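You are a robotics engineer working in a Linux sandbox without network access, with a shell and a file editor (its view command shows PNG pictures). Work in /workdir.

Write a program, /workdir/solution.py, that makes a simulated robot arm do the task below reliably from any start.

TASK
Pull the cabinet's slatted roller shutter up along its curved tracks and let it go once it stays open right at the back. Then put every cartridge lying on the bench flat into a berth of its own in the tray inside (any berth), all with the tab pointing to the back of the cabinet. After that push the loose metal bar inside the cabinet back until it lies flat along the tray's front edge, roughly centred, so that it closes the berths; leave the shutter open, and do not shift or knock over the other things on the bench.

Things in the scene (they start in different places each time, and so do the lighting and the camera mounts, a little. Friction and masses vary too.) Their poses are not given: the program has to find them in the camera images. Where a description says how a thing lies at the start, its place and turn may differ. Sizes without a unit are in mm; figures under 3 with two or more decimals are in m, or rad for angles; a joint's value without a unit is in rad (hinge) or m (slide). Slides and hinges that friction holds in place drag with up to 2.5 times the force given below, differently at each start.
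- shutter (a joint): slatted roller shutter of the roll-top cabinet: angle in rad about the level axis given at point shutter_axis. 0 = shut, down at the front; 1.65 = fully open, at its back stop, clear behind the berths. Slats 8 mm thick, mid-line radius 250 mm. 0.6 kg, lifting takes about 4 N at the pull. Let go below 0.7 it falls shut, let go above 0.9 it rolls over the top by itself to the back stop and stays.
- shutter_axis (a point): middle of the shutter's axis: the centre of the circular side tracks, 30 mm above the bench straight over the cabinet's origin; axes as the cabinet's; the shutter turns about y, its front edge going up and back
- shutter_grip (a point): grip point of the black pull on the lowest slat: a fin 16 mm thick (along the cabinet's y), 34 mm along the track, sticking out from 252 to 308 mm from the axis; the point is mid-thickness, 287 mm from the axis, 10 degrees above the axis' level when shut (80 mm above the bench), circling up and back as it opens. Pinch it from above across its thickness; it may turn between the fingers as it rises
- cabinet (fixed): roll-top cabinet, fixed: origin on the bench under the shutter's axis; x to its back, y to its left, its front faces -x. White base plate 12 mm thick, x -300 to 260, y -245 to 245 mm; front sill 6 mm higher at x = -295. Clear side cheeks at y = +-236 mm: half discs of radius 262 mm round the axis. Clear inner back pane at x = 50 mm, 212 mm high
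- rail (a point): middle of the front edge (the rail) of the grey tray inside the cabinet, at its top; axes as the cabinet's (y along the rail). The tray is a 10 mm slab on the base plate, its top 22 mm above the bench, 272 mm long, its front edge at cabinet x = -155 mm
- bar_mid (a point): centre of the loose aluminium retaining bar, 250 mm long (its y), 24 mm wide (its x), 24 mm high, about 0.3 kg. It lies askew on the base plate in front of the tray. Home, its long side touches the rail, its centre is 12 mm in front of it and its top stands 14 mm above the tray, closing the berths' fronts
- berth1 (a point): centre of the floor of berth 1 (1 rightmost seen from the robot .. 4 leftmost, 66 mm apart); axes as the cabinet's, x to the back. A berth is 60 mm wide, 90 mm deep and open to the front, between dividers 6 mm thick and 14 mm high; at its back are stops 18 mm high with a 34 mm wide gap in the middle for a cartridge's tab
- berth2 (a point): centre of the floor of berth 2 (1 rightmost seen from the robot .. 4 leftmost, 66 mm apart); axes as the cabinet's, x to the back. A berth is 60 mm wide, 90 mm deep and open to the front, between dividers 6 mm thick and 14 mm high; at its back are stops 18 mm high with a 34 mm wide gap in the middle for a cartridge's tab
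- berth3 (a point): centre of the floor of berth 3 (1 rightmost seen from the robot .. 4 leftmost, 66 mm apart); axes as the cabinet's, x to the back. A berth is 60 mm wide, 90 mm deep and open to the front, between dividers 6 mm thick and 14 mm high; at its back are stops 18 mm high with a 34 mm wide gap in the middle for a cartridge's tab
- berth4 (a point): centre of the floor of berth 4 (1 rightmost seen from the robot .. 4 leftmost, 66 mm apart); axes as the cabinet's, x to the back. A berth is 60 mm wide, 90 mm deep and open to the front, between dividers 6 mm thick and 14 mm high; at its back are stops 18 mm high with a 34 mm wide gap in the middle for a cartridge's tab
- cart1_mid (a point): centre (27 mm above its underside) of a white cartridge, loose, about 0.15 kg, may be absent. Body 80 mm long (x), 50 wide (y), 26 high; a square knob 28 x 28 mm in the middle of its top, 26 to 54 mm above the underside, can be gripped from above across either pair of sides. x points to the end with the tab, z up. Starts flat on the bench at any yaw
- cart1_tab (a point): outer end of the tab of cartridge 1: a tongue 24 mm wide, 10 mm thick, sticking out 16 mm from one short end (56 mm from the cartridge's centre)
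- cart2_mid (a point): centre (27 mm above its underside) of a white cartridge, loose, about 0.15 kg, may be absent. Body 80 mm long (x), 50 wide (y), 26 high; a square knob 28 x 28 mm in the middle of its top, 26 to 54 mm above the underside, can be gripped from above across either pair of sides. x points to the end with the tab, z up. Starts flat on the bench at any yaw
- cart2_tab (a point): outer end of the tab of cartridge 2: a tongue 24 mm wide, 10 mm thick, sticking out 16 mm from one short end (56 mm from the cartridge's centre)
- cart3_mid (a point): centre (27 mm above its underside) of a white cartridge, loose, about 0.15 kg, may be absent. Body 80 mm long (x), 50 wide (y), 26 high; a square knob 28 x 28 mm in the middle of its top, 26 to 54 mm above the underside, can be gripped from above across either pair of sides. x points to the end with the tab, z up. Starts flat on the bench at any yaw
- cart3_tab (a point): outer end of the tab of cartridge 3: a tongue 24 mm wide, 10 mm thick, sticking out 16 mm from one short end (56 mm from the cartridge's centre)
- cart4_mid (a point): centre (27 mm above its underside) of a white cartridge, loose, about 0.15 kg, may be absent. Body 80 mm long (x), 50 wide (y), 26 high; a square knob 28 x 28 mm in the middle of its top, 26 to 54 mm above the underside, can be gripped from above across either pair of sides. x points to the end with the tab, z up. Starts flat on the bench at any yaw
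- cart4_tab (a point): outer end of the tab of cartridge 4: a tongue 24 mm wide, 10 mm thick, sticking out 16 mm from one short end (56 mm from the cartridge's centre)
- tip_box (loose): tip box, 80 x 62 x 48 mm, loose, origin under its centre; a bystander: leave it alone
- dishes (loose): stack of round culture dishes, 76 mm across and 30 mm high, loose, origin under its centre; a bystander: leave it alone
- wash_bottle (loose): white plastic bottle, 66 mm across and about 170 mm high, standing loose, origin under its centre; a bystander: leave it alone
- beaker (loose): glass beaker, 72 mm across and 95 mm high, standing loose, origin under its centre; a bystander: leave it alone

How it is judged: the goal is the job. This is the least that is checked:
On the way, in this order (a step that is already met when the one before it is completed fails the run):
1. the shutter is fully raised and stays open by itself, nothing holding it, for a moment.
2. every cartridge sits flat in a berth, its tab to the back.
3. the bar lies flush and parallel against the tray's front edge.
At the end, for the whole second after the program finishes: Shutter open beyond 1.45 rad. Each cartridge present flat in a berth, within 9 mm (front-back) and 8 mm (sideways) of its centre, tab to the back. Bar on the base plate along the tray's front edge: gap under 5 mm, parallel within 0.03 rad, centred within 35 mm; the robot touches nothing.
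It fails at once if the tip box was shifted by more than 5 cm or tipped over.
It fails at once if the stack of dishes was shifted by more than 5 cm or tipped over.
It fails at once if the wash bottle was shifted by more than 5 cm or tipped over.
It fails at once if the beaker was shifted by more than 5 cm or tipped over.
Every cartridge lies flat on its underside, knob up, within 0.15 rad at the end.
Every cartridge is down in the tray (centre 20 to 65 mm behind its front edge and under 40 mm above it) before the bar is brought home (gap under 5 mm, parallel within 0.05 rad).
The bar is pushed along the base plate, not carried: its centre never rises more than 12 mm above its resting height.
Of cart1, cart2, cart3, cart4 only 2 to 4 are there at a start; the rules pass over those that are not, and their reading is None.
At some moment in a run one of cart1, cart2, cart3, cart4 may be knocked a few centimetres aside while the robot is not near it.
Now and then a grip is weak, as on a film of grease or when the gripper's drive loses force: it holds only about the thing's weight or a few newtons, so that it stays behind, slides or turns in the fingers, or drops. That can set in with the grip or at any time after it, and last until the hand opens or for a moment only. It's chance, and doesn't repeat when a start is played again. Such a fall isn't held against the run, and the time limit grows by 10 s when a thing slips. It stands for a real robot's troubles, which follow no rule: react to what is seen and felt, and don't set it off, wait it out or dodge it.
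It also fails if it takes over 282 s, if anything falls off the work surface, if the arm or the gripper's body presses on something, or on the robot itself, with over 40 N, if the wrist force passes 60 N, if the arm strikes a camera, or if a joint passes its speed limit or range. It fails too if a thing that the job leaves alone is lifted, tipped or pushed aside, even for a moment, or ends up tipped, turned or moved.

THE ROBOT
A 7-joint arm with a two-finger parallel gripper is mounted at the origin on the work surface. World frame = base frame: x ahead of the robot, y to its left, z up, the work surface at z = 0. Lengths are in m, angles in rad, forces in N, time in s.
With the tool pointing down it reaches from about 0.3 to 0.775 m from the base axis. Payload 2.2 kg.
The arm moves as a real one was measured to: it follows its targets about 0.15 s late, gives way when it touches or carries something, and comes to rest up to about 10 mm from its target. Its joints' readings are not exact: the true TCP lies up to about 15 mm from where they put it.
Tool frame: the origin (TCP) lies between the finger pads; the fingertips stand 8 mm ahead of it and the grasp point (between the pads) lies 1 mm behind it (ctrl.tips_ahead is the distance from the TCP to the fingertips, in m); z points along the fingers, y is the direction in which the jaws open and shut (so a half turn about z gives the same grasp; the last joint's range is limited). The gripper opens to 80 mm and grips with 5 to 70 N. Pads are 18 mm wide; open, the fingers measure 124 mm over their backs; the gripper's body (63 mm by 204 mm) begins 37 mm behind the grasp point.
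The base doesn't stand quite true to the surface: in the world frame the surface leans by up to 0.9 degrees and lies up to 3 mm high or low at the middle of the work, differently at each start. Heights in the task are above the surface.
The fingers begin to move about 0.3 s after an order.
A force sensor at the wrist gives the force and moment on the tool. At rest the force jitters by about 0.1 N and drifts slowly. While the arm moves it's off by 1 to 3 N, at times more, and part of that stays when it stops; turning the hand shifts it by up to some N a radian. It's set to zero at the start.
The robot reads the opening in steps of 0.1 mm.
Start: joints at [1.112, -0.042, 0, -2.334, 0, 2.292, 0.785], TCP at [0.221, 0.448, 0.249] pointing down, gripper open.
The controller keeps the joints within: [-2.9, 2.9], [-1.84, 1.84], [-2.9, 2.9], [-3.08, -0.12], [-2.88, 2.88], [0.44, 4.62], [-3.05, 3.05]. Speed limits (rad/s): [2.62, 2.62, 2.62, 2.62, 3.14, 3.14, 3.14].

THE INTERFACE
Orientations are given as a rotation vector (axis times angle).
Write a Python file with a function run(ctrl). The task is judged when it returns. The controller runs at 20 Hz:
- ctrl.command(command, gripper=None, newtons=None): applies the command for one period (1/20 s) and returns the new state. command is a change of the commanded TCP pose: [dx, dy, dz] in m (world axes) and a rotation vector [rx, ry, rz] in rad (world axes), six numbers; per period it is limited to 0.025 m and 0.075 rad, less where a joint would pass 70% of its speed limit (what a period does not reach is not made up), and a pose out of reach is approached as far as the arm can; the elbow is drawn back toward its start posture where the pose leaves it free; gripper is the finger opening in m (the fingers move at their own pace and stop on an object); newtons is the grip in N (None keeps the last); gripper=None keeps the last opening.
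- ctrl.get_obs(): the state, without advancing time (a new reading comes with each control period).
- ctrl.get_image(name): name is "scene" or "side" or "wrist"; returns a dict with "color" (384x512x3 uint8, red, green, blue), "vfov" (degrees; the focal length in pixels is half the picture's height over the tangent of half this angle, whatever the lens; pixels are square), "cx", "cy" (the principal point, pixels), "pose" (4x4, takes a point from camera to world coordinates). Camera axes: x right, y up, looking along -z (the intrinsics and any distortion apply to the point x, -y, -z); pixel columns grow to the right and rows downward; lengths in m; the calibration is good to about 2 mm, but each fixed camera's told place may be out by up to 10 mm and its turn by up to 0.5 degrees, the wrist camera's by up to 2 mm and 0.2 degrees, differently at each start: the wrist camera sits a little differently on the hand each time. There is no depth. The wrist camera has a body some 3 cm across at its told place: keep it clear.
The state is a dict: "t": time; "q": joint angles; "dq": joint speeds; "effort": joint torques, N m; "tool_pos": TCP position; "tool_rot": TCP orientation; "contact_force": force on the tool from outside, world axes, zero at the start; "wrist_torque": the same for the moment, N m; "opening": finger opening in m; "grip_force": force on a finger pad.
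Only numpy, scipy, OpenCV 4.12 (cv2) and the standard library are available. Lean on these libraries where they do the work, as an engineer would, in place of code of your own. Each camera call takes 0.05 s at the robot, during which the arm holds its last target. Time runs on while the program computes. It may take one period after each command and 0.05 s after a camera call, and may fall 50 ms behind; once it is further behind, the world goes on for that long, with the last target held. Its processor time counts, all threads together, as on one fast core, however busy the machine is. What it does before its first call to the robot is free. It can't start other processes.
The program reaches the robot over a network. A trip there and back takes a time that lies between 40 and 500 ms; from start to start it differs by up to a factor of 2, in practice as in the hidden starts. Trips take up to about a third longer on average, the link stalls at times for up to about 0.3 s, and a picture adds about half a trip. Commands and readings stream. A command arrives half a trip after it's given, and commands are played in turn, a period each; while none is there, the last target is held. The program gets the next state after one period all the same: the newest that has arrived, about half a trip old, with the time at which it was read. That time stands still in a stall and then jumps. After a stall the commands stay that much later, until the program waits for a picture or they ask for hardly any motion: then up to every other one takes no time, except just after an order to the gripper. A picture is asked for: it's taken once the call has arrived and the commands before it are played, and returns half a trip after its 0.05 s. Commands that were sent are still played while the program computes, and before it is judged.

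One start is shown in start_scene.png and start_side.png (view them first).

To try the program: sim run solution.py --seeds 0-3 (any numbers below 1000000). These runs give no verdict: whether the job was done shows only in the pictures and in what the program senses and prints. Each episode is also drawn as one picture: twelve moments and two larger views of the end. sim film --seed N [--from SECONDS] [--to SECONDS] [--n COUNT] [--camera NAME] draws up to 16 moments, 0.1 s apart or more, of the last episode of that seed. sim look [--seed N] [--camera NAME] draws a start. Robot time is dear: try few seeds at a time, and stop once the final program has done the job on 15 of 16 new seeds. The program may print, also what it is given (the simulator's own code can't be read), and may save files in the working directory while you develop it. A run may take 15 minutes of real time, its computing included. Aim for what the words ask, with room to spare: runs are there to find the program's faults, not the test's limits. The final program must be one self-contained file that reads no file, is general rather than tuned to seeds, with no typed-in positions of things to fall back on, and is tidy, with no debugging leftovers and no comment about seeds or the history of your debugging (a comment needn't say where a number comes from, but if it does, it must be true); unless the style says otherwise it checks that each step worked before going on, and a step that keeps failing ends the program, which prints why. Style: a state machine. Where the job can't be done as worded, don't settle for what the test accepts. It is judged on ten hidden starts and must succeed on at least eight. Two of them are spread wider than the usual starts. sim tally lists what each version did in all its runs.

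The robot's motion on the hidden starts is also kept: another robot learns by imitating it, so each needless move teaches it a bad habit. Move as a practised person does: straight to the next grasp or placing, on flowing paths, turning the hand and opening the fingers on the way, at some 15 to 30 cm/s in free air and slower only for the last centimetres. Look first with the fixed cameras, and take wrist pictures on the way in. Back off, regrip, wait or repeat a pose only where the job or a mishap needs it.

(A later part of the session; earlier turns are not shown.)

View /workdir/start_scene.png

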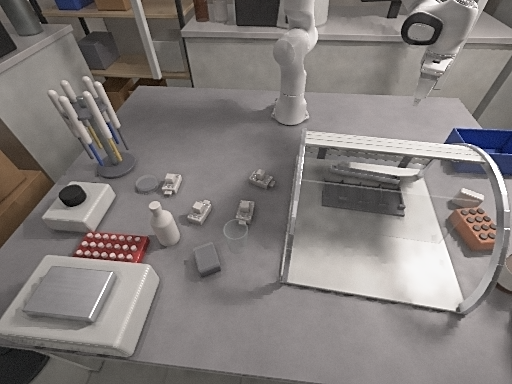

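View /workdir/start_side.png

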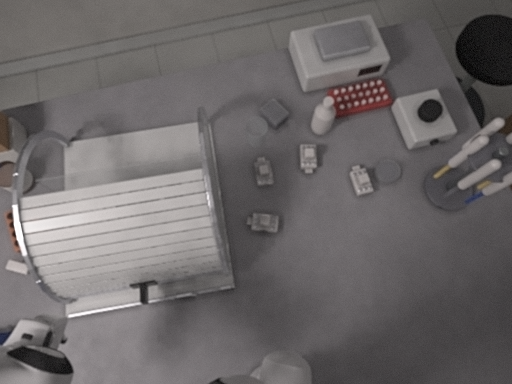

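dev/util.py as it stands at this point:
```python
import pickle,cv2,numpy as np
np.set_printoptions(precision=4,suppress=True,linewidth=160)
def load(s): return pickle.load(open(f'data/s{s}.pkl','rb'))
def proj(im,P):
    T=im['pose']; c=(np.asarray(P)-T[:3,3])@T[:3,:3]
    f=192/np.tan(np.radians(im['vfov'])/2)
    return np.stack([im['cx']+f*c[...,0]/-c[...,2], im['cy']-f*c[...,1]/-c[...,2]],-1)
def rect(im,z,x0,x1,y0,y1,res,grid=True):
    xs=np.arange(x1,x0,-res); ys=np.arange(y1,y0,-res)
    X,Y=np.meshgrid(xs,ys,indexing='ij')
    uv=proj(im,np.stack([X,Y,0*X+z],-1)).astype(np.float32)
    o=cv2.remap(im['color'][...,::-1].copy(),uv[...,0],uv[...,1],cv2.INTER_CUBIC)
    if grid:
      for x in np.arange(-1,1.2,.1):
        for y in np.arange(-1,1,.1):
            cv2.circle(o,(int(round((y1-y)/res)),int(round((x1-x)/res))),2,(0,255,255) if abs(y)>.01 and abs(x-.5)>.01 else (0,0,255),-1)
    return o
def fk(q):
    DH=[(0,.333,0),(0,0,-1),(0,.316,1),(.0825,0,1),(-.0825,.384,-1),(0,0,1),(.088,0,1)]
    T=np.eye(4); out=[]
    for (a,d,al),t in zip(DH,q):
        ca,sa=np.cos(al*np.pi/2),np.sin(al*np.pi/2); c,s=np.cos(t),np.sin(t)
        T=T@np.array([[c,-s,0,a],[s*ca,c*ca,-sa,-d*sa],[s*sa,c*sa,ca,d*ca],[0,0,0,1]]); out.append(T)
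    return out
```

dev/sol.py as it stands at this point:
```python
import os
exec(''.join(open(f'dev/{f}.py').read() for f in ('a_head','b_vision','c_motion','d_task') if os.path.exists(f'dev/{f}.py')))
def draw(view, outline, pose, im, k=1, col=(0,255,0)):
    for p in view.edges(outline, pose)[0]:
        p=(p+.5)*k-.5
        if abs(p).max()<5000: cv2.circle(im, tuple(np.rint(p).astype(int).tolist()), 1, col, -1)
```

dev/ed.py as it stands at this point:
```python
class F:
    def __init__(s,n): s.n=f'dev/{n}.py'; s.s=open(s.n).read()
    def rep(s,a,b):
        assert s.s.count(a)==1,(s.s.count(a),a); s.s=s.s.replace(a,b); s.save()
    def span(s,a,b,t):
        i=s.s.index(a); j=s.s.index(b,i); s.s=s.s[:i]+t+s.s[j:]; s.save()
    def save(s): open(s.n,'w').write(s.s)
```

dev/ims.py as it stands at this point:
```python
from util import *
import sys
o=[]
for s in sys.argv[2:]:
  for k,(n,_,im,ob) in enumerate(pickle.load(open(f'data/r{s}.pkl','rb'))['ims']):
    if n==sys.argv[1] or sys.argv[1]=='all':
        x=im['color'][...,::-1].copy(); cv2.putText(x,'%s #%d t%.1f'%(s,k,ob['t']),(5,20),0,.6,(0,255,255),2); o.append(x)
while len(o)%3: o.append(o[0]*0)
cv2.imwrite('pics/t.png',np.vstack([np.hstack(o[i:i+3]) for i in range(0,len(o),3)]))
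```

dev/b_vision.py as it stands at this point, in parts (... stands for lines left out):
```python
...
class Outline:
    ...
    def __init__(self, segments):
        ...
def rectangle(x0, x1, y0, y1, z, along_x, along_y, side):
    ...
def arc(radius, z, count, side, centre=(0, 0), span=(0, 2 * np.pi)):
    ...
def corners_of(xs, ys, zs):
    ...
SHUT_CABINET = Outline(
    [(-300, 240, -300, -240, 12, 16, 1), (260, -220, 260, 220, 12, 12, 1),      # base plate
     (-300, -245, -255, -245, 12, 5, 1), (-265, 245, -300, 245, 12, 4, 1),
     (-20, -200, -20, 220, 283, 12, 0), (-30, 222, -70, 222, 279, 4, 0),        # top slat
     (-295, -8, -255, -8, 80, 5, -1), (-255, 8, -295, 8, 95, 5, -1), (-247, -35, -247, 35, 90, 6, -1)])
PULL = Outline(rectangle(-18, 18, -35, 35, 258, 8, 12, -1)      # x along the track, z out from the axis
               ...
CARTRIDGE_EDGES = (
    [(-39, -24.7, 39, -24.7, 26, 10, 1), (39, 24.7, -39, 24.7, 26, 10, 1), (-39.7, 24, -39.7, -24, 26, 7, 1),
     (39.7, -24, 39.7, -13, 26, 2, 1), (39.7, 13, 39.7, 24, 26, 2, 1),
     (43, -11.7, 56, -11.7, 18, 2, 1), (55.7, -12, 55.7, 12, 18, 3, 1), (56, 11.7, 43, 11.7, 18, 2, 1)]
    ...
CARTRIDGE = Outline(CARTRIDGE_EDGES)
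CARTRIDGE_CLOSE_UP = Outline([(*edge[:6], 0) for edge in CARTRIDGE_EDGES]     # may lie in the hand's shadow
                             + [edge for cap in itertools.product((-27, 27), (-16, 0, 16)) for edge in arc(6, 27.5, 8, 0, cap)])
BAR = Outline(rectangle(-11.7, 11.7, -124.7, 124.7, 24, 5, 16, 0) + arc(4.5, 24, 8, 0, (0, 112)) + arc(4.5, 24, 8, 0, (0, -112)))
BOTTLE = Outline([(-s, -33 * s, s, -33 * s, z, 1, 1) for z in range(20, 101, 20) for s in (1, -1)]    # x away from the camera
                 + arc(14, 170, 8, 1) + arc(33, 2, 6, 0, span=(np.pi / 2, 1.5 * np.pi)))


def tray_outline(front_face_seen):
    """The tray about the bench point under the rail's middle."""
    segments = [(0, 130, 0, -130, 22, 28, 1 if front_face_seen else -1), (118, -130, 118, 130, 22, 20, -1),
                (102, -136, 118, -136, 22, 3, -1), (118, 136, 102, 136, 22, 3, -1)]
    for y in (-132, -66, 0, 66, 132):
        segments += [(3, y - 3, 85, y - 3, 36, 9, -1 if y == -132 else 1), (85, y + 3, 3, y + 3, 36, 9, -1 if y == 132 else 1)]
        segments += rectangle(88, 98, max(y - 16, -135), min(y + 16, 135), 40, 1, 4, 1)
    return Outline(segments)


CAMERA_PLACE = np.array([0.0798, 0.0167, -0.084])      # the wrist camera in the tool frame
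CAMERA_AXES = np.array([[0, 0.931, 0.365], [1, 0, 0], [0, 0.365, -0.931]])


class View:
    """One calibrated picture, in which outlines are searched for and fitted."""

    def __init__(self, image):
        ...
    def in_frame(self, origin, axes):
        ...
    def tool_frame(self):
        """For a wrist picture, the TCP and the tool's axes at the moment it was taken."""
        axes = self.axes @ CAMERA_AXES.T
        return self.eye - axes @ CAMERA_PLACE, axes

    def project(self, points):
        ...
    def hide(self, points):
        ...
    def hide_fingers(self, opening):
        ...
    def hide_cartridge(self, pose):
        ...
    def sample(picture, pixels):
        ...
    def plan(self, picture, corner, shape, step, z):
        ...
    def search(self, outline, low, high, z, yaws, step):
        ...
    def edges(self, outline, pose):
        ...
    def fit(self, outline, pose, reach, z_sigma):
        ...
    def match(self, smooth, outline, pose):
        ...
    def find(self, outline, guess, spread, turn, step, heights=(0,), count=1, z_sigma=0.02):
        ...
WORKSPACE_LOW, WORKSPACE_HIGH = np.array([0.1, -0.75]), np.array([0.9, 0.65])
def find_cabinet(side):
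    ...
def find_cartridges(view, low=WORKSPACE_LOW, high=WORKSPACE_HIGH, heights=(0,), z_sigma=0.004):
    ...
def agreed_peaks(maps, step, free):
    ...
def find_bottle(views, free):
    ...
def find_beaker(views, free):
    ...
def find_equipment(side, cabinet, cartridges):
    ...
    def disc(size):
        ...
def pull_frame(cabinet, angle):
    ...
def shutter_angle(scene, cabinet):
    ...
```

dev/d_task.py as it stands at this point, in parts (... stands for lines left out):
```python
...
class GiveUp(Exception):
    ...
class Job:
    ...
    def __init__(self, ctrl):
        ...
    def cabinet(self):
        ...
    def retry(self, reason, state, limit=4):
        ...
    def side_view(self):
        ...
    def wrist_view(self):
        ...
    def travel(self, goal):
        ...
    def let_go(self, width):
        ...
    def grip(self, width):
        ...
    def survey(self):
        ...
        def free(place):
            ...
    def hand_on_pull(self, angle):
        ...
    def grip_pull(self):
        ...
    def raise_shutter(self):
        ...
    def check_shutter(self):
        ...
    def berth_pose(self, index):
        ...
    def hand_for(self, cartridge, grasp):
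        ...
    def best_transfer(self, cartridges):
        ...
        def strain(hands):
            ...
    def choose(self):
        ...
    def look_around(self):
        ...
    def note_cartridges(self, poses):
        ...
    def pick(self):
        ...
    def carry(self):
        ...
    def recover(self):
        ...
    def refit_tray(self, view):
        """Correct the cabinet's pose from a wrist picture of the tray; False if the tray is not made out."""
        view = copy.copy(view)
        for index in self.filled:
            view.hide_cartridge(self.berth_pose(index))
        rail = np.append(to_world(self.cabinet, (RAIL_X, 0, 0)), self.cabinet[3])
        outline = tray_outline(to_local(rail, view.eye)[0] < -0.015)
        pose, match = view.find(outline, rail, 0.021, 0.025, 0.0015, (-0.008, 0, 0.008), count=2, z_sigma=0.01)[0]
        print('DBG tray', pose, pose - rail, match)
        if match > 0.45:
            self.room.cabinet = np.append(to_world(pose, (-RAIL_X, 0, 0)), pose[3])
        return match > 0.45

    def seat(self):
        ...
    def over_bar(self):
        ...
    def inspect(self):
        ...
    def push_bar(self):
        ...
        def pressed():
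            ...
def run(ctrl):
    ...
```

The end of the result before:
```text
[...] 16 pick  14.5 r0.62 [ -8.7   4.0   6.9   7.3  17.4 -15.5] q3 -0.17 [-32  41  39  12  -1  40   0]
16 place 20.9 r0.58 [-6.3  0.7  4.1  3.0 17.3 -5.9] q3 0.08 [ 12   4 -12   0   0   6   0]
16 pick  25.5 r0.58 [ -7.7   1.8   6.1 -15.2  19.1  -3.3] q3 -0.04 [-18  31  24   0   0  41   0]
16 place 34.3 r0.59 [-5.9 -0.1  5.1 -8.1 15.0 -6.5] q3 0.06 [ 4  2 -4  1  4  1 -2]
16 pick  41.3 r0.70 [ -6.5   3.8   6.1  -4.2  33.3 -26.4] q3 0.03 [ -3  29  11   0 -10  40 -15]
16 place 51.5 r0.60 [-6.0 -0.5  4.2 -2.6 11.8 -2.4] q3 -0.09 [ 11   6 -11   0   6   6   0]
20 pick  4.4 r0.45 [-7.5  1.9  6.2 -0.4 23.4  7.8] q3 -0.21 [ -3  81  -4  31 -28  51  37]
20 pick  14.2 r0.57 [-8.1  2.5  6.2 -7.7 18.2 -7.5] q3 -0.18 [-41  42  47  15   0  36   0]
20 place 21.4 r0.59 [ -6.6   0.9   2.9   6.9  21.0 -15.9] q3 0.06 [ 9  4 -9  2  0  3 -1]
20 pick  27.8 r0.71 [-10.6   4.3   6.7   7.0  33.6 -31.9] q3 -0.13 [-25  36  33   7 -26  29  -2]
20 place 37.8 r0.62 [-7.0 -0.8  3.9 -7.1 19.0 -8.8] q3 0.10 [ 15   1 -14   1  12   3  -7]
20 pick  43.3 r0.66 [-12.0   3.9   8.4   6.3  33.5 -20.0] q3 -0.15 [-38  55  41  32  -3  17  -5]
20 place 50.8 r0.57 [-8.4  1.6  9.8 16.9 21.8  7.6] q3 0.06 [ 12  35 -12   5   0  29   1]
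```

```bash
cd /workdir; cat > dev/t10.py <<'E'
from util import *
from sol import *
import sys
o=[]
for s in sys.argv[1:]:
    I=pickle.load(open(f'data/r{s}.pkl','rb'))['ims']; cab=find_cabinet(View(I[0][2]))[0]
    v=View(I[2][2]); org,ax=pull_frame(cab,0); off=v.in_frame(org,ax).find(PULL,np.zeros(4),.04,0,.0015,np.linspace(-.024,.024,7),2)[0][0]; cab[:3]+=ax@off[:3]
    seat=[k for k,i in enumerate(I) if i[0]=='wrist' and abs(i[3]['opening']-.028)<.002]; done=set(); first=True
    for k in seat:
        v=View(I[k][2]); v.hide_fingers(.028); t,a=v.tool_frame(); y=math.atan2(a[0,1],-a[1,1])
        g=np.array([0,0,.042,round((y-cab[3])/np.pi*2)*np.pi/2,round(math.asin(a[2,0])/.15)*.15]); b=np.abs(to_local(cab,I[k][3]['tool_pos'])[1]-BERTHS[:,1]).argmin()
        A=a@hand_axes(g).T; w=v.in_frame(t,A); e=np.append(-g[:3],0)
        h,m=w.find(CARTRIDGE_CLOSE_UP,e,.008,0,.001,(-.008,-.004,0,.004),z_sigma=.004)[0]
        v.hide_cartridge(np.append(t+A@h[:3],math.atan2(A[1,0],A[0,0])))
        for i in done-{b}: v.hide_cartridge(np.append(to_world(cab,BERTHS[i]),cab[3]))
        done.add(b); rail=np.append(to_world(cab,(RAIL_X,0,0)),cab[3]); O=tray_outline(to_local(rail,v.eye)[0]<-.015)
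        p,mm=v.find(O,rail,.024,.03,.0015,(-.008,0,.008),2,.01)[0] if first else v.find(O,rail,.007,0,.001,z_sigma=.001)[0]
        if first: cab=np.append(to_world(p,(-RAIL_X,0,0)),p[3])
        first=False; print(s,k,g[3:],b,'held',h-e,'%.2f'%m,'tray',p,'%.2f'%mm)
        im=cv2.resize(I[k][2]['color'][...,::-1],None,fx=1.5,fy=1.5,interpolation=2); draw(v,O,p,im,1.5); draw(w,CARTRIDGE_CLOSE_UP,h,im,1.5,(0,0,255)); cv2.putText(im,f'{s} {k}',(5,20),0,.7,(0,255,255),2); o.append(im)
while len(o)%2:o.append(o[0]*0)
for n in range(0,len(o),6): cv2.imwrite(f'pics/t{n//6}.png',np.vstack([np.hstack(o[i:i+2]) for i in range(n,min(n+6,len(o)),2)]))
E
python3 dev/t10.py 16 4 20
```

View /workdir/pics/t0.png

View /workdir/pics/t1.png

```text
16 6 [1.5708 0.    ] 0 held [-0.0003  0.0012  0.0005  0.0005] 0.80 tray [ 0.5387  0.1068  0.0102 -0.0124] 0.82
16 9 [3.1416 0.3   ] 1 held [-0.0011 -0.0011 -0.0013  0.0017] 0.66 tray [ 0.5399  0.1043  0.0104 -0.0101] 0.51
16 10 [3.1416 0.3   ] 1 held [-0.0011 -0.0011 -0.0014  0.0104] 0.67 tray [ 0.5395  0.105   0.0105 -0.0175] 0.75
16 13 [ 1.5708 -0.3   ] 2 held [-0.0008 -0.0046 -0.0004 -0.0057] 0.69 tray [ 0.5424  0.1037  0.0109 -0.0073] 0.57
16 14 [ 1.5708 -0.3   ] 2 held [-0.0007 -0.005  -0.0006 -0.0118] 0.70 tray [ 0.5412  0.1105  0.0108 -0.0208] 0.67
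4 6 [3.1416 0.    ] 1 held [ 0.0022  0.0004 -0.0033  0.0138] 0.50 tray [ 0.5377  0.2438  0.0065 -0.0518] 0.66
4 9 [0. 0.] 2 held [-0.      0.0001 -0.0016  0.0002] 0.62 tray [ 0.5388  0.2437  0.0072 -0.0585] 0.81
4 14 [1.5708 0.    ] 0 held [-0.0024  0.006  -0.0071  0.0038] 0.39 tray [ 0.5369  0.2447  0.0066 -0.0555] 0.43
4 17 [1.5708 0.45  ] 3 held [ 0.0026  0.0083 -0.009   0.0037] 0.45 tray [ 0.5408  0.2486  0.0065 -0.0495] 0.18
20 6 [3.1416 0.    ] 1 held [-0.0003  0.0001 -0.0003 -0.0096] 0.60 tray [0.5005 0.2621 0.0038 0.021 ] 0.75
20 9 [0. 0.] 2 held [ 0.0003 -0.0008 -0.0027  0.0035] 0.63 tray [0.5031 0.2609 0.0035 0.0304] 0.63
20 10 [0. 0.] 2 held [ 0.0001 -0.0004 -0.003  -0.0082] 0.60 tray [0.5029 0.2609 0.004  0.032 ] 0.61
20 13 [1.5708 0.    ] 0 held [-0.0007 -0.0036 -0.0014 -0.0292] 0.73 tray [0.4983 0.2638 0.0038 0.0338] 0.37
```

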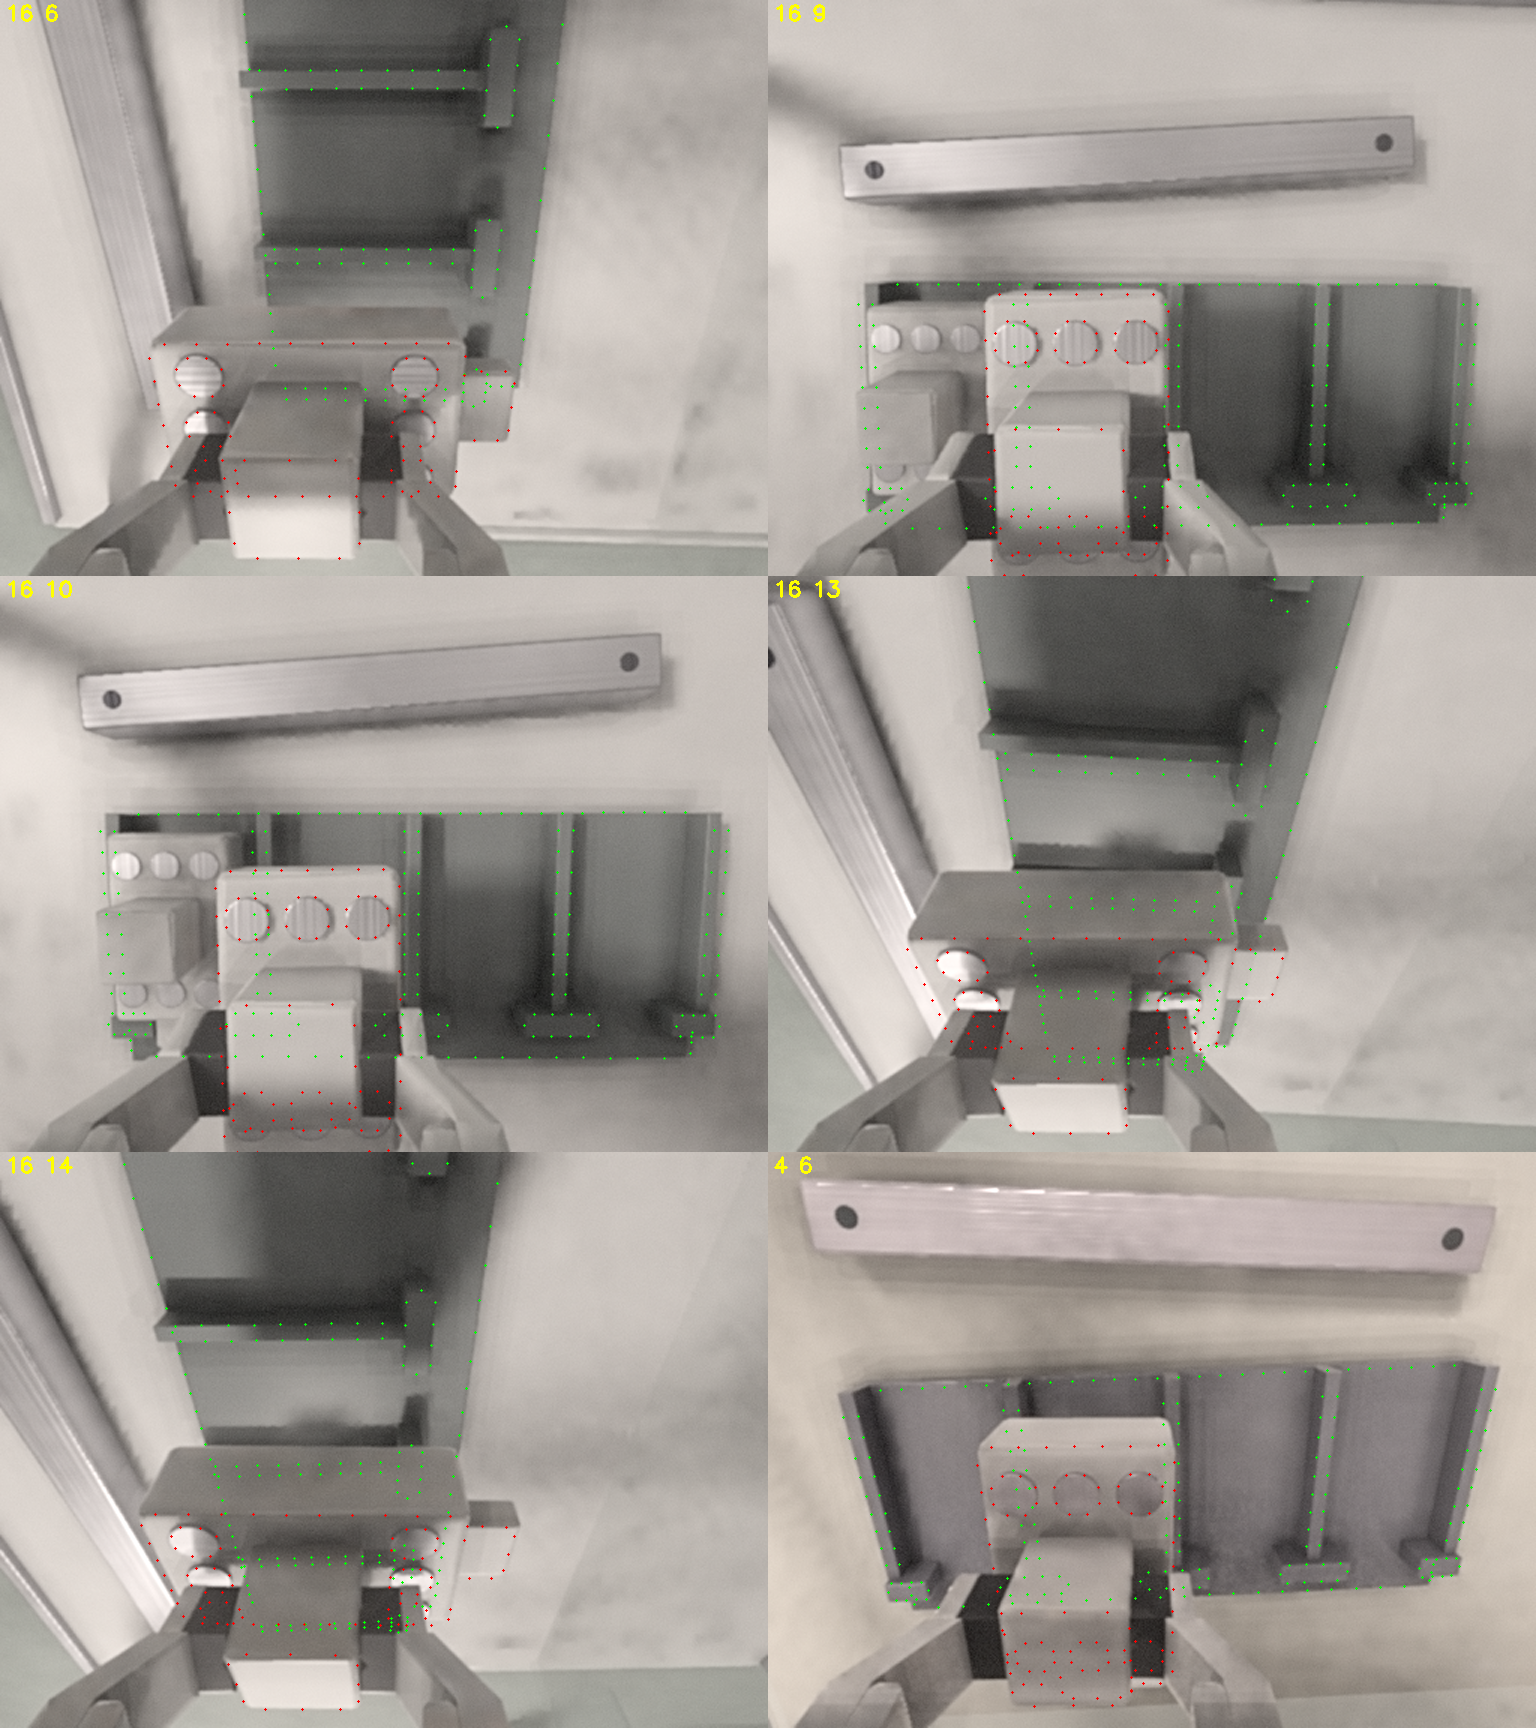

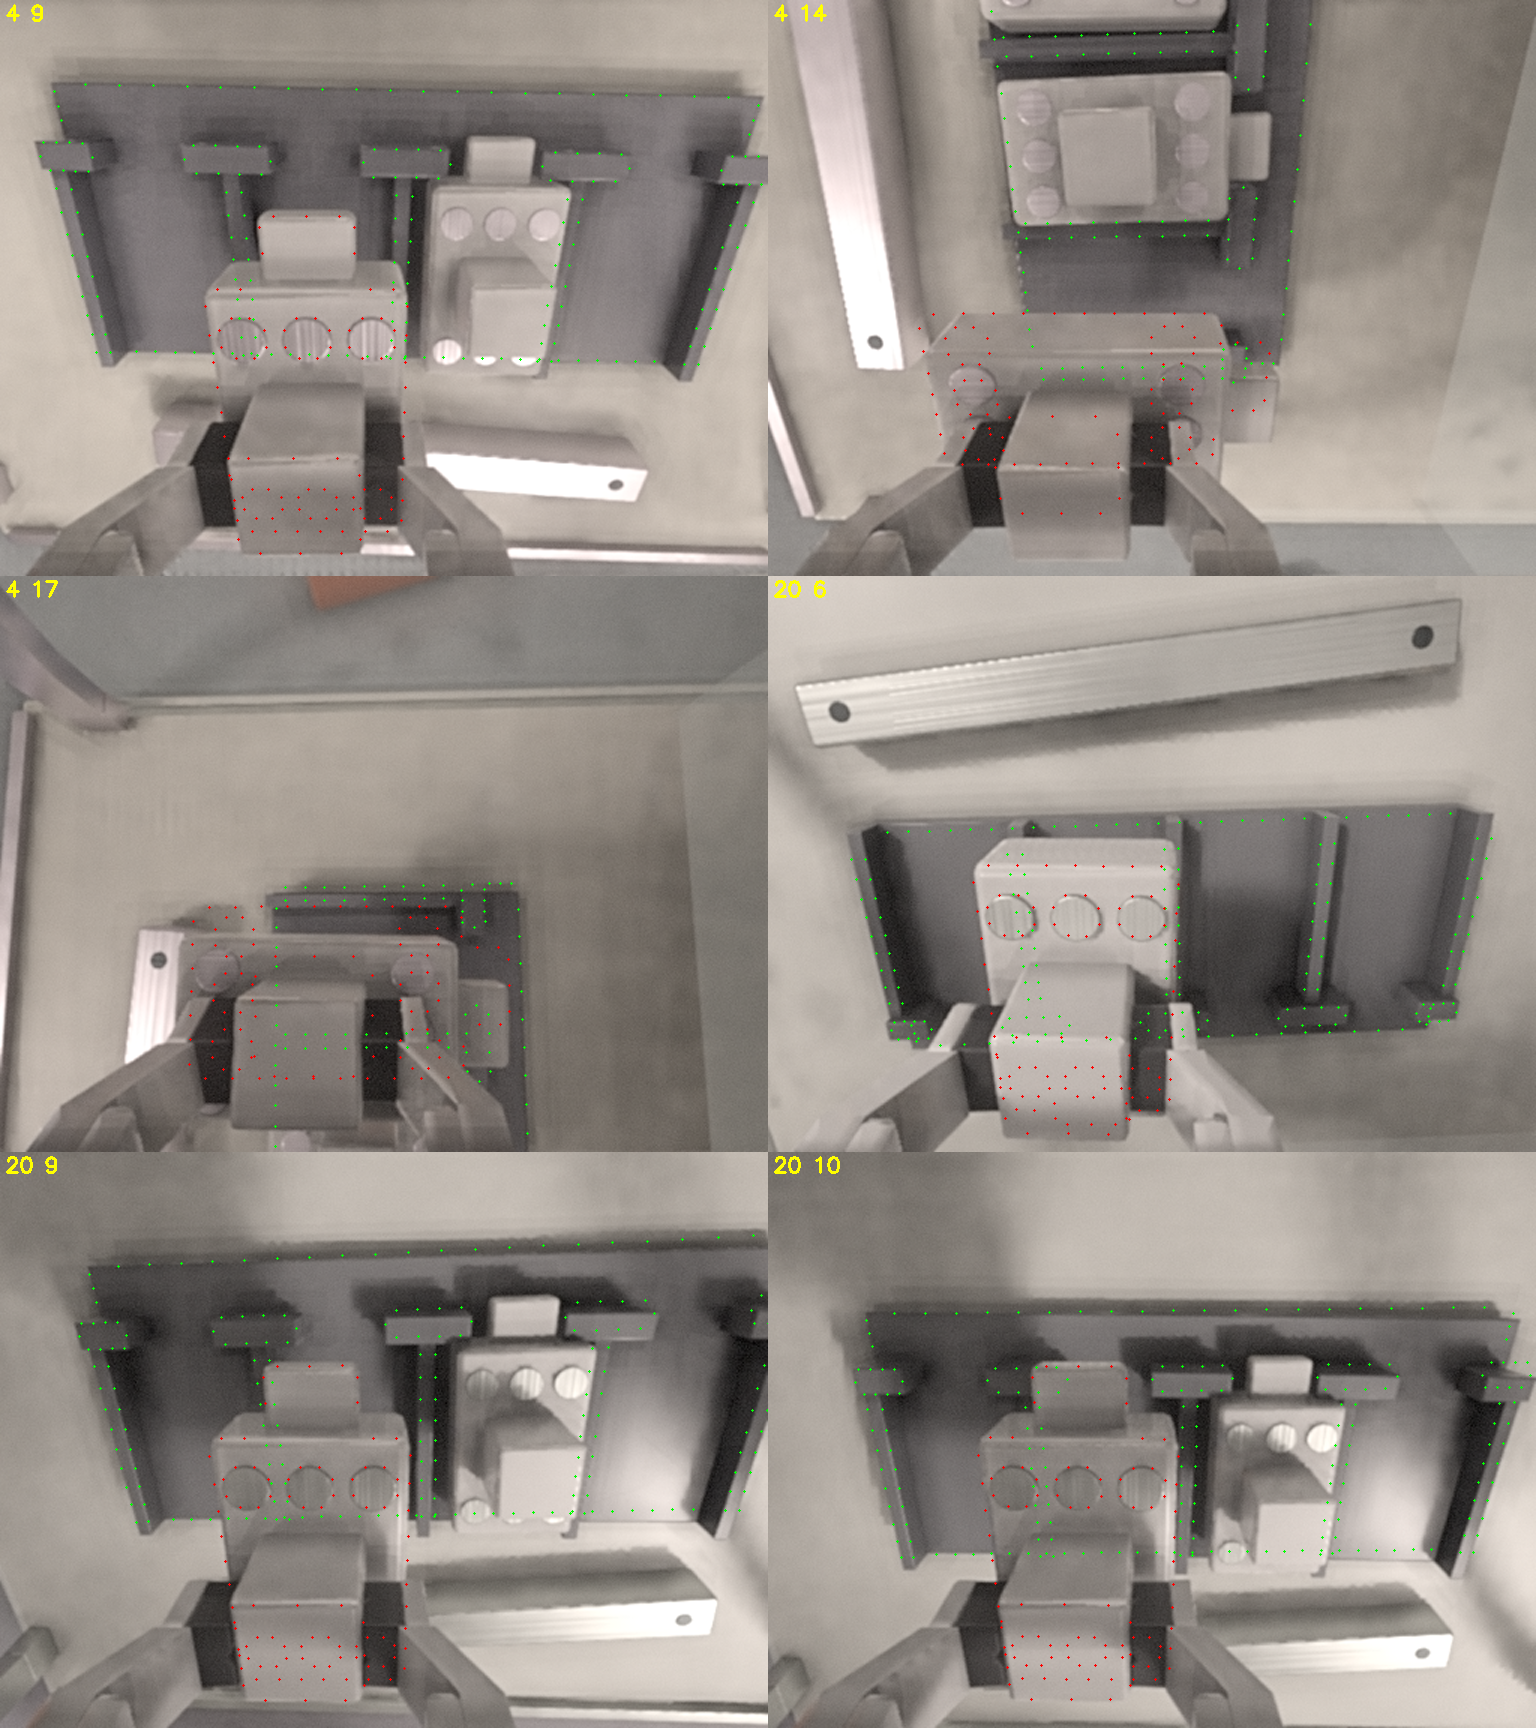

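```bash
cd /workdir; PYTHONPATH=dev python3 - <<'E'
from ed import F
v=F('b_vision')
v.span('def tray_outline','CAMERA_PLACE','''def tray_outline(eye):
    """The tray about the bench point under the rail's middle, as seen from `eye`. Upright faces
    are darker than level ones; an edge that merely hides something may go either way."""
    ex, ey, _ = 1000 * eye
    segments = [(0, 130, 0, -130, 22, 28, 1 if ex < -15 else -1), (118, -130, 118, 130, 22, 20, 0),
                (102, -136, 118, -136, 22, 3, 0), (118, 136, 102, 136, 22, 3, 0)]
    for y in (-132, -66, 0, 66, 132):
        segments += rectangle(88, 98, max(y - 16, -135), min(y + 16, 135), 40, 2, 4, 1)
        segments.append((0, y + 3, 0, y - 3, 36, 2, 0))
        for side in (1, -1):
            face, outermost = y + 3 * side, y == 132 * side
            if (ey - face) * side > 20:
                segments += [(3, face, 85, face, 36, 9, -side), (3, face, 85, face, 22, 5, side)]
            else:
                segments.append((3, face, 85, face, 36, 9, side if outermost else 0))
    return Outline(segments)


''')
F('d_task').rep("tray_outline(to_local(rail, view.eye)[0] < -0.015)","tray_outline(to_local(rail, view.eye))")
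E
sed -i 's/tray_outline(to_local(rail,v.eye)\[0\]<-.015)/tray_outline(to_local(rail,v.eye))/' dev/t10.py; python3 dev/t10.py 16 4 20 3
cat > dev/t11.py <<'E'
from util import *
from sol import *
o=[]
for s in (16,4,20):
    I=[i for i in pickle.load(open(f'data/r{s}.pkl','rb'))['ims'] if i[0]=='wrist']
    o.append(cv2.resize(I[-1][2]['color'][70:210,:480,::-1],None,fx=3.3,fy=3.3,interpolation=2))
cv2.imwrite('pics/t.png',np.vstack(o))
E
python3 dev/t11.py
```

View /workdir/pics/t.png

```text
16 6 [1.5708 0.    ] 0 held [-0.0003  0.0012  0.0005  0.0005] 0.80 tray [ 0.5387  0.107   0.01   -0.0151] 0.81
16 9 [3.1416 0.3   ] 1 held [-0.0011 -0.0011 -0.0013  0.0017] 0.66 tray [ 0.5408  0.1018  0.0099 -0.0026] 0.51
16 10 [3.1416 0.3   ] 1 held [-0.0011 -0.0011 -0.0014  0.0104] 0.67 tray [ 0.5395  0.1023  0.0102 -0.0175] 0.67
16 13 [ 1.5708 -0.3   ] 2 held [-0.0008 -0.0046 -0.0004 -0.0057] 0.69 tray [ 0.5408  0.1103  0.0105 -0.0243] 0.76
16 14 [ 1.5708 -0.3   ] 2 held [-0.0007 -0.005  -0.0006 -0.0118] 0.70 tray [ 0.5406  0.1103  0.0103 -0.0247] 0.72
4 6 [3.1416 0.    ] 1 held [ 0.0022  0.0004 -0.0033  0.0138] 0.50 tray [ 0.536   0.2444  0.0068 -0.0632] 0.68
4 9 [0. 0.] 2 held [-0.      0.0001 -0.0016  0.0002] 0.62 tray [ 0.5387  0.2438  0.0073 -0.0589] 0.84
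4 14 [1.5708 0.    ] 0 held [-0.0024  0.006  -0.0071  0.0038] 0.39 tray [ 0.5363  0.2404  0.0069 -0.0466] 0.42
4 17 [1.5708 0.45  ] 3 held [ 0.0026  0.0083 -0.009   0.0037] 0.45 tray [ 0.5407  0.2486  0.0068 -0.0496] 0.15
20 6 [3.1416 0.    ] 1 held [-0.0003  0.0001 -0.0003 -0.0096] 0.60 tray [0.5023 0.2617 0.0031 0.0347] 0.66
20 9 [0. 0.] 2 held [ 0.0003 -0.0008 -0.0027  0.0035] 0.63 tray [0.5019 0.2611 0.0034 0.0273] 0.72
20 10 [0. 0.] 2 held [ 0.0001 -0.0004 -0.003  -0.0082] 0.60 tray [0.5036 0.2607 0.0037 0.0378] 0.61
20 13 [1.5708 0.    ] 0 held [-0.0007 -0.0036 -0.0014 -0.0292] 0.73 tray [0.4986 0.2572 0.003  0.0449] 0.33
3 7 [-3.1416  0.    ] 1 held [-0.0022  0.0002 -0.0039  0.0271] 0.66 tray [0.5407 0.1928 0.0056 0.0251] 0.70
3 11 [-3.1416  0.    ] 2 held [ 0.0002  0.0011 -0.0019  0.0338] 0.61 tray [0.5417 0.1937 0.0056 0.0246] 0.66
3 15 [0. 0.] 0 held [ 0.0019 -0.     -0.0048  0.0085] 0.71 tray [0.5422 0.1916 0.0058 0.0229] 0.52
3 19 [1.5708 0.15  ] 3 held [-0.0006 -0.0033 -0.0033  0.0116] 0.82 tray [0.5456 0.1959 0.0056 0.024 ] 0.65
```

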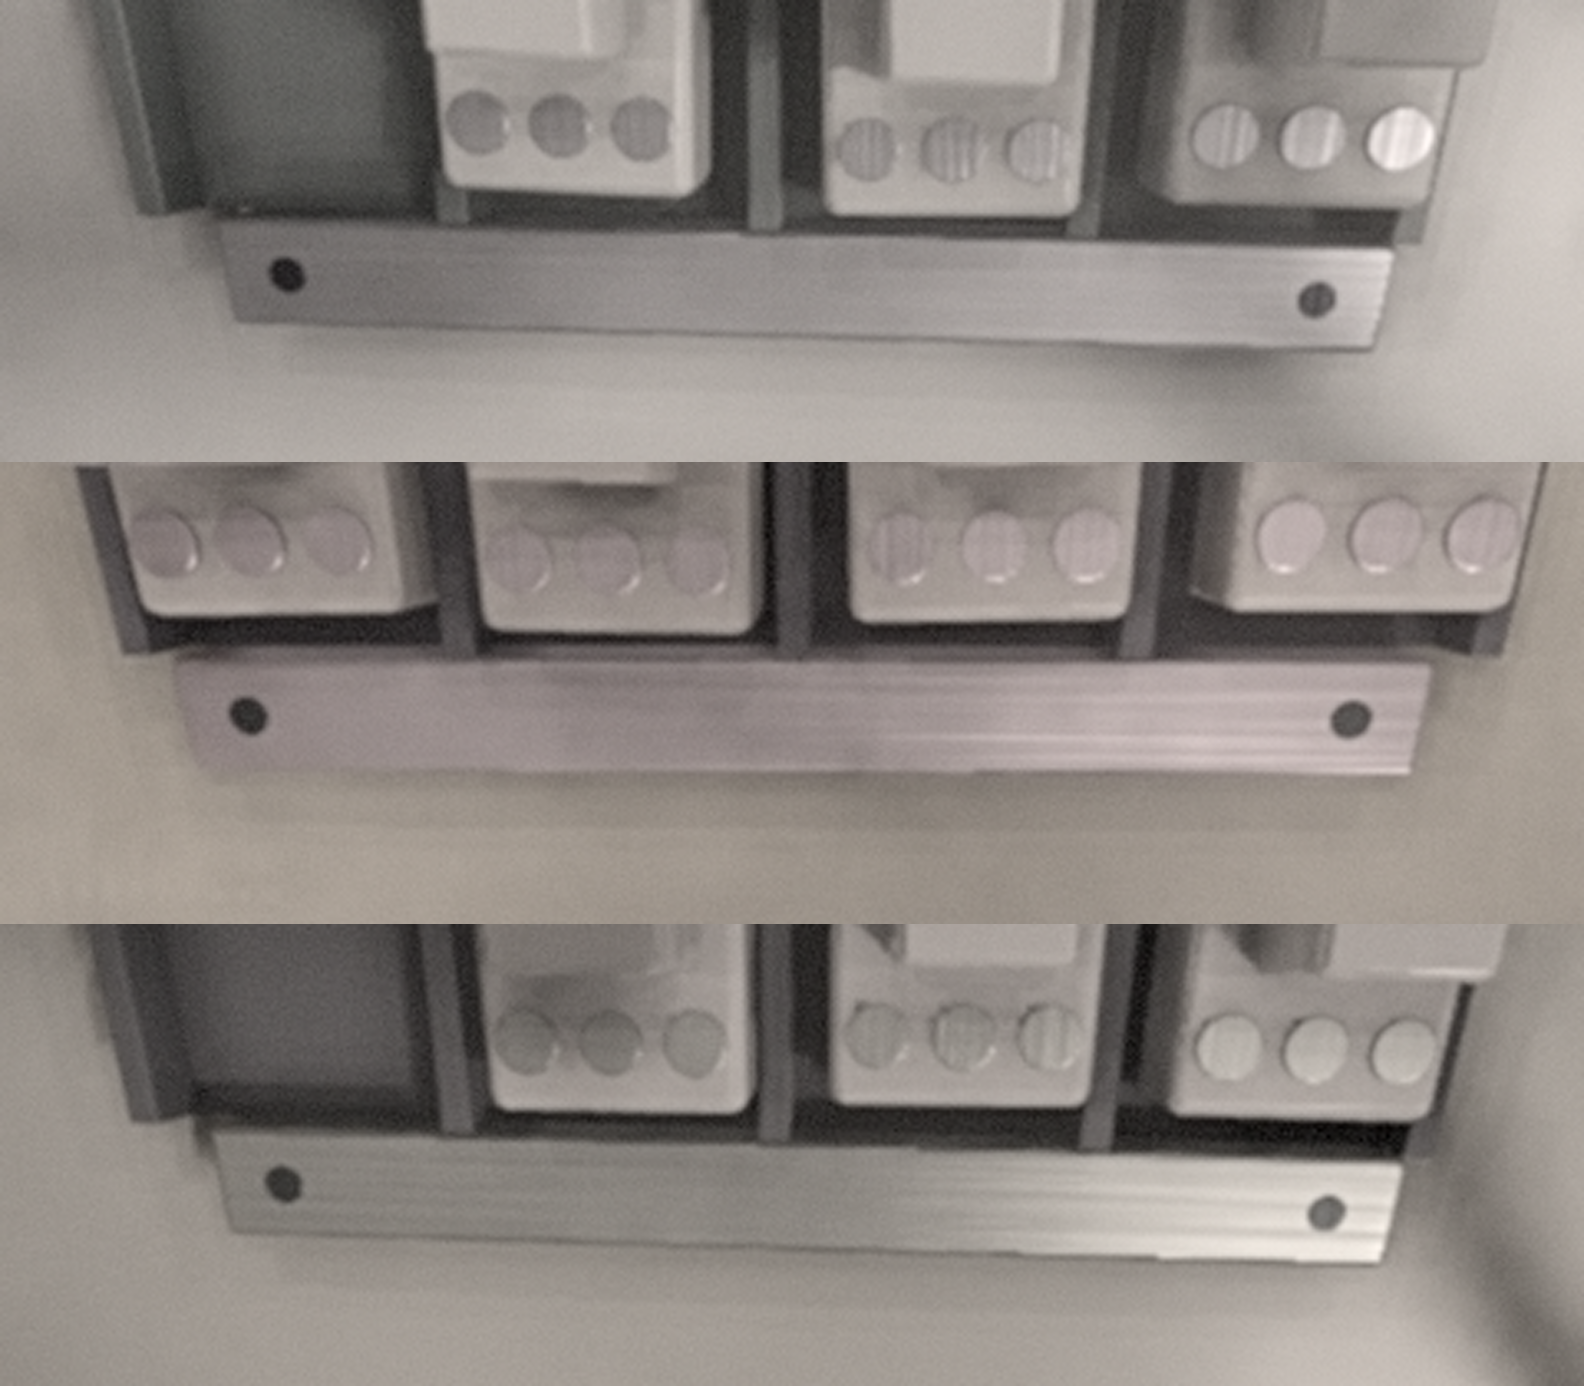

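```bash
cd /workdir; python3 - <<'E'
s=open('dev/t10.py').read()
s=s.replace("v.find(O,rail,.007,0,.001,z_sigma=.001)[0]","v.find(O,rail,.007,.012,.001,(-.004,0,.004),z_sigma=.002)[0]")
s=s.replace("        im=cv2.resize","""        if abs(wrap(g[3],np.pi))<.1:
            def prof(x0,ys,z):
                X,Y=np.meshgrid(x0+np.arange(-5,5.01,.25),ys); G=v.sample(v.grey,v.project(to_world(p,np.stack([X,Y,0*X+z],-1)/1000)))
                d=np.nanmean(G[:,4:]-G[:,:-4],0); return '%.1f(%+.2f)'%(x0-4.5+.25*np.abs(d).argmax(),d[np.abs(d).argmax()])
            ys=np.add.outer([-66,0,66],[-12,-9,-6,6,9,12]).ravel(); yb=np.add.outer([-99,-33,33,99],np.arange(-15,16,3)).ravel()
            print('       front',prof(0,yb,22),'frontlow',prof(0,yb,12),'divtip',prof(0,np.add.outer([-132,-66,0,66,132],[-1,0,1]).ravel(),36),'stop',prof(88,ys,40),prof(98,ys,40),'back',prof(118,yb,22))
        im=cv2.resize""")
open('dev/t10.py','w').write(s)
E
python3 dev/t10.py 16 4 20 3 2>/dev/null
```

```text
16 6 [1.5708 0.    ] 0 held [-0.0003  0.0012  0.0005  0.0005] 0.80 tray [ 0.5387  0.107   0.01   -0.0151] 0.81
16 9 [3.1416 0.3   ] 1 held [-0.0011 -0.0011 -0.0013  0.0017] 0.66 tray [ 0.5431  0.1064  0.0047 -0.0103] 0.59
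       front -3.2(-0.16) frontlow -2.5(-0.17) divtip -2.5(-0.14) stop 87.8(+0.12) 101.8(+0.06) back 118.5(+0.26)
16 10 [3.1416 0.3   ] 1 held [-0.0011 -0.0011 -0.0014  0.0104] 0.67 tray [ 0.5395  0.106   0.0067 -0.0203] 0.73
       front -0.2(-0.17) frontlow -0.2(-0.18) divtip -0.2(-0.18) stop 89.2(+0.19) 99.8(-0.16) back 120.2(+0.16)
16 13 [ 1.5708 -0.3   ] 2 held [-0.0008 -0.0046 -0.0004 -0.0057] 0.69 tray [ 0.5416  0.1109  0.0125 -0.0181] 0.75
16 14 [ 1.5708 -0.3   ] 2 held [-0.0007 -0.005  -0.0006 -0.0118] 0.70 tray [ 0.5414  0.1106  0.0113 -0.0191] 0.75
4 6 [3.1416 0.    ] 1 held [ 0.0022  0.0004 -0.0033  0.0138] 0.50 tray [ 0.536   0.2444  0.0068 -0.0632] 0.68
       front -4.5(-0.04) frontlow -3.5(-0.06) divtip 0.0(-0.07) stop 88.2(+0.19) 98.5(-0.09) back 119.0(+0.14)
4 9 [0. 0.] 2 held [-0.      0.0001 -0.0016  0.0002] 0.62 tray [ 0.5387  0.2438  0.0074 -0.0589] 0.84
       front -0.2(-0.08) frontlow -1.8(-0.01) divtip -1.0(-0.13) stop 88.2(+0.38) 98.0(-0.16) back 119.0(+0.16)
4 14 [1.5708 0.    ] 0 held [-0.0024  0.006  -0.0071  0.0038] 0.39 tray [ 0.5357  0.2417  0.0108 -0.0592] 0.42
4 17 [1.5708 0.45  ] 3 held [ 0.0026  0.0083 -0.009   0.0037] 0.45 tray [ 0.5394  0.2488  0.0108 -0.0524] 0.15
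20 6 [3.1416 0.    ] 1 held [-0.0003  0.0001 -0.0003 -0.0096] 0.60 tray [0.5023 0.2617 0.0031 0.0347] 0.66
       front -4.5(-0.04) frontlow -3.0(-0.10) divtip -3.2(-0.09) stop 86.2(+0.20) 102.5(+0.27) back 118.5(+0.19)
20 9 [0. 0.] 2 held [ 0.0003 -0.0008 -0.0027  0.0035] 0.63 tray [0.5007 0.2614 0.0038 0.0122] 0.79
       front -2.2(-0.12) frontlow -3.0(+0.01) divtip 0.0(-0.11) stop 87.5(+0.57) 97.5(-0.31) back 121.8(+0.11)
20 10 [0. 0.] 2 held [ 0.0001 -0.0004 -0.003  -0.0082] 0.60 tray [ 0.4994  0.2643 -0.0005  0.0155] 0.68
       front -4.5(-0.10) frontlow -3.5(+0.01) divtip -1.5(-0.27) stop 87.0(+0.15) 97.2(-0.31) back 118.5(-0.13)
20 13 [1.5708 0.    ] 0 held [-0.0007 -0.0036 -0.0014 -0.0292] 0.73 tray [0.4981 0.26   0.0073 0.0086] 0.50
3 7 [-3.1416  0.    ] 1 held [-0.0022  0.0002 -0.0039  0.0271] 0.66 tray [0.5407 0.1928 0.0056 0.0251] 0.70
       front 0.2(+0.26) frontlow 2.2(+0.25) divtip -2.5(+0.10) stop 90.8(+0.36) 101.2(-0.07) back 122.2(+0.21)
3 11 [-3.1416  0.    ] 2 held [ 0.0002  0.0011 -0.0019  0.0338] 0.61 tray [0.5427 0.1957 0.0015 0.0246] 0.61
       front 0.0(+0.28) frontlow 2.5(+0.26) divtip -0.8(-0.10) stop 85.2(-0.37) 93.5(+0.22) back 122.2(-0.03)
3 15 [0. 0.] 0 held [ 0.0019 -0.     -0.0048  0.0085] 0.71 tray [0.5424 0.1921 0.0021 0.0144] 0.52
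       front -4.5(+nan) frontlow -4.5(+nan) divtip -4.5(+nan) stop 83.5(+nan) 97.5(-0.22) back 122.2(+0.09)
3 19 [1.5708 0.15  ] 3 held [-0.0006 -0.0033 -0.0033  0.0116] 0.82 tray [0.5422 0.1969 0.0104 0.0091] 0.71
```

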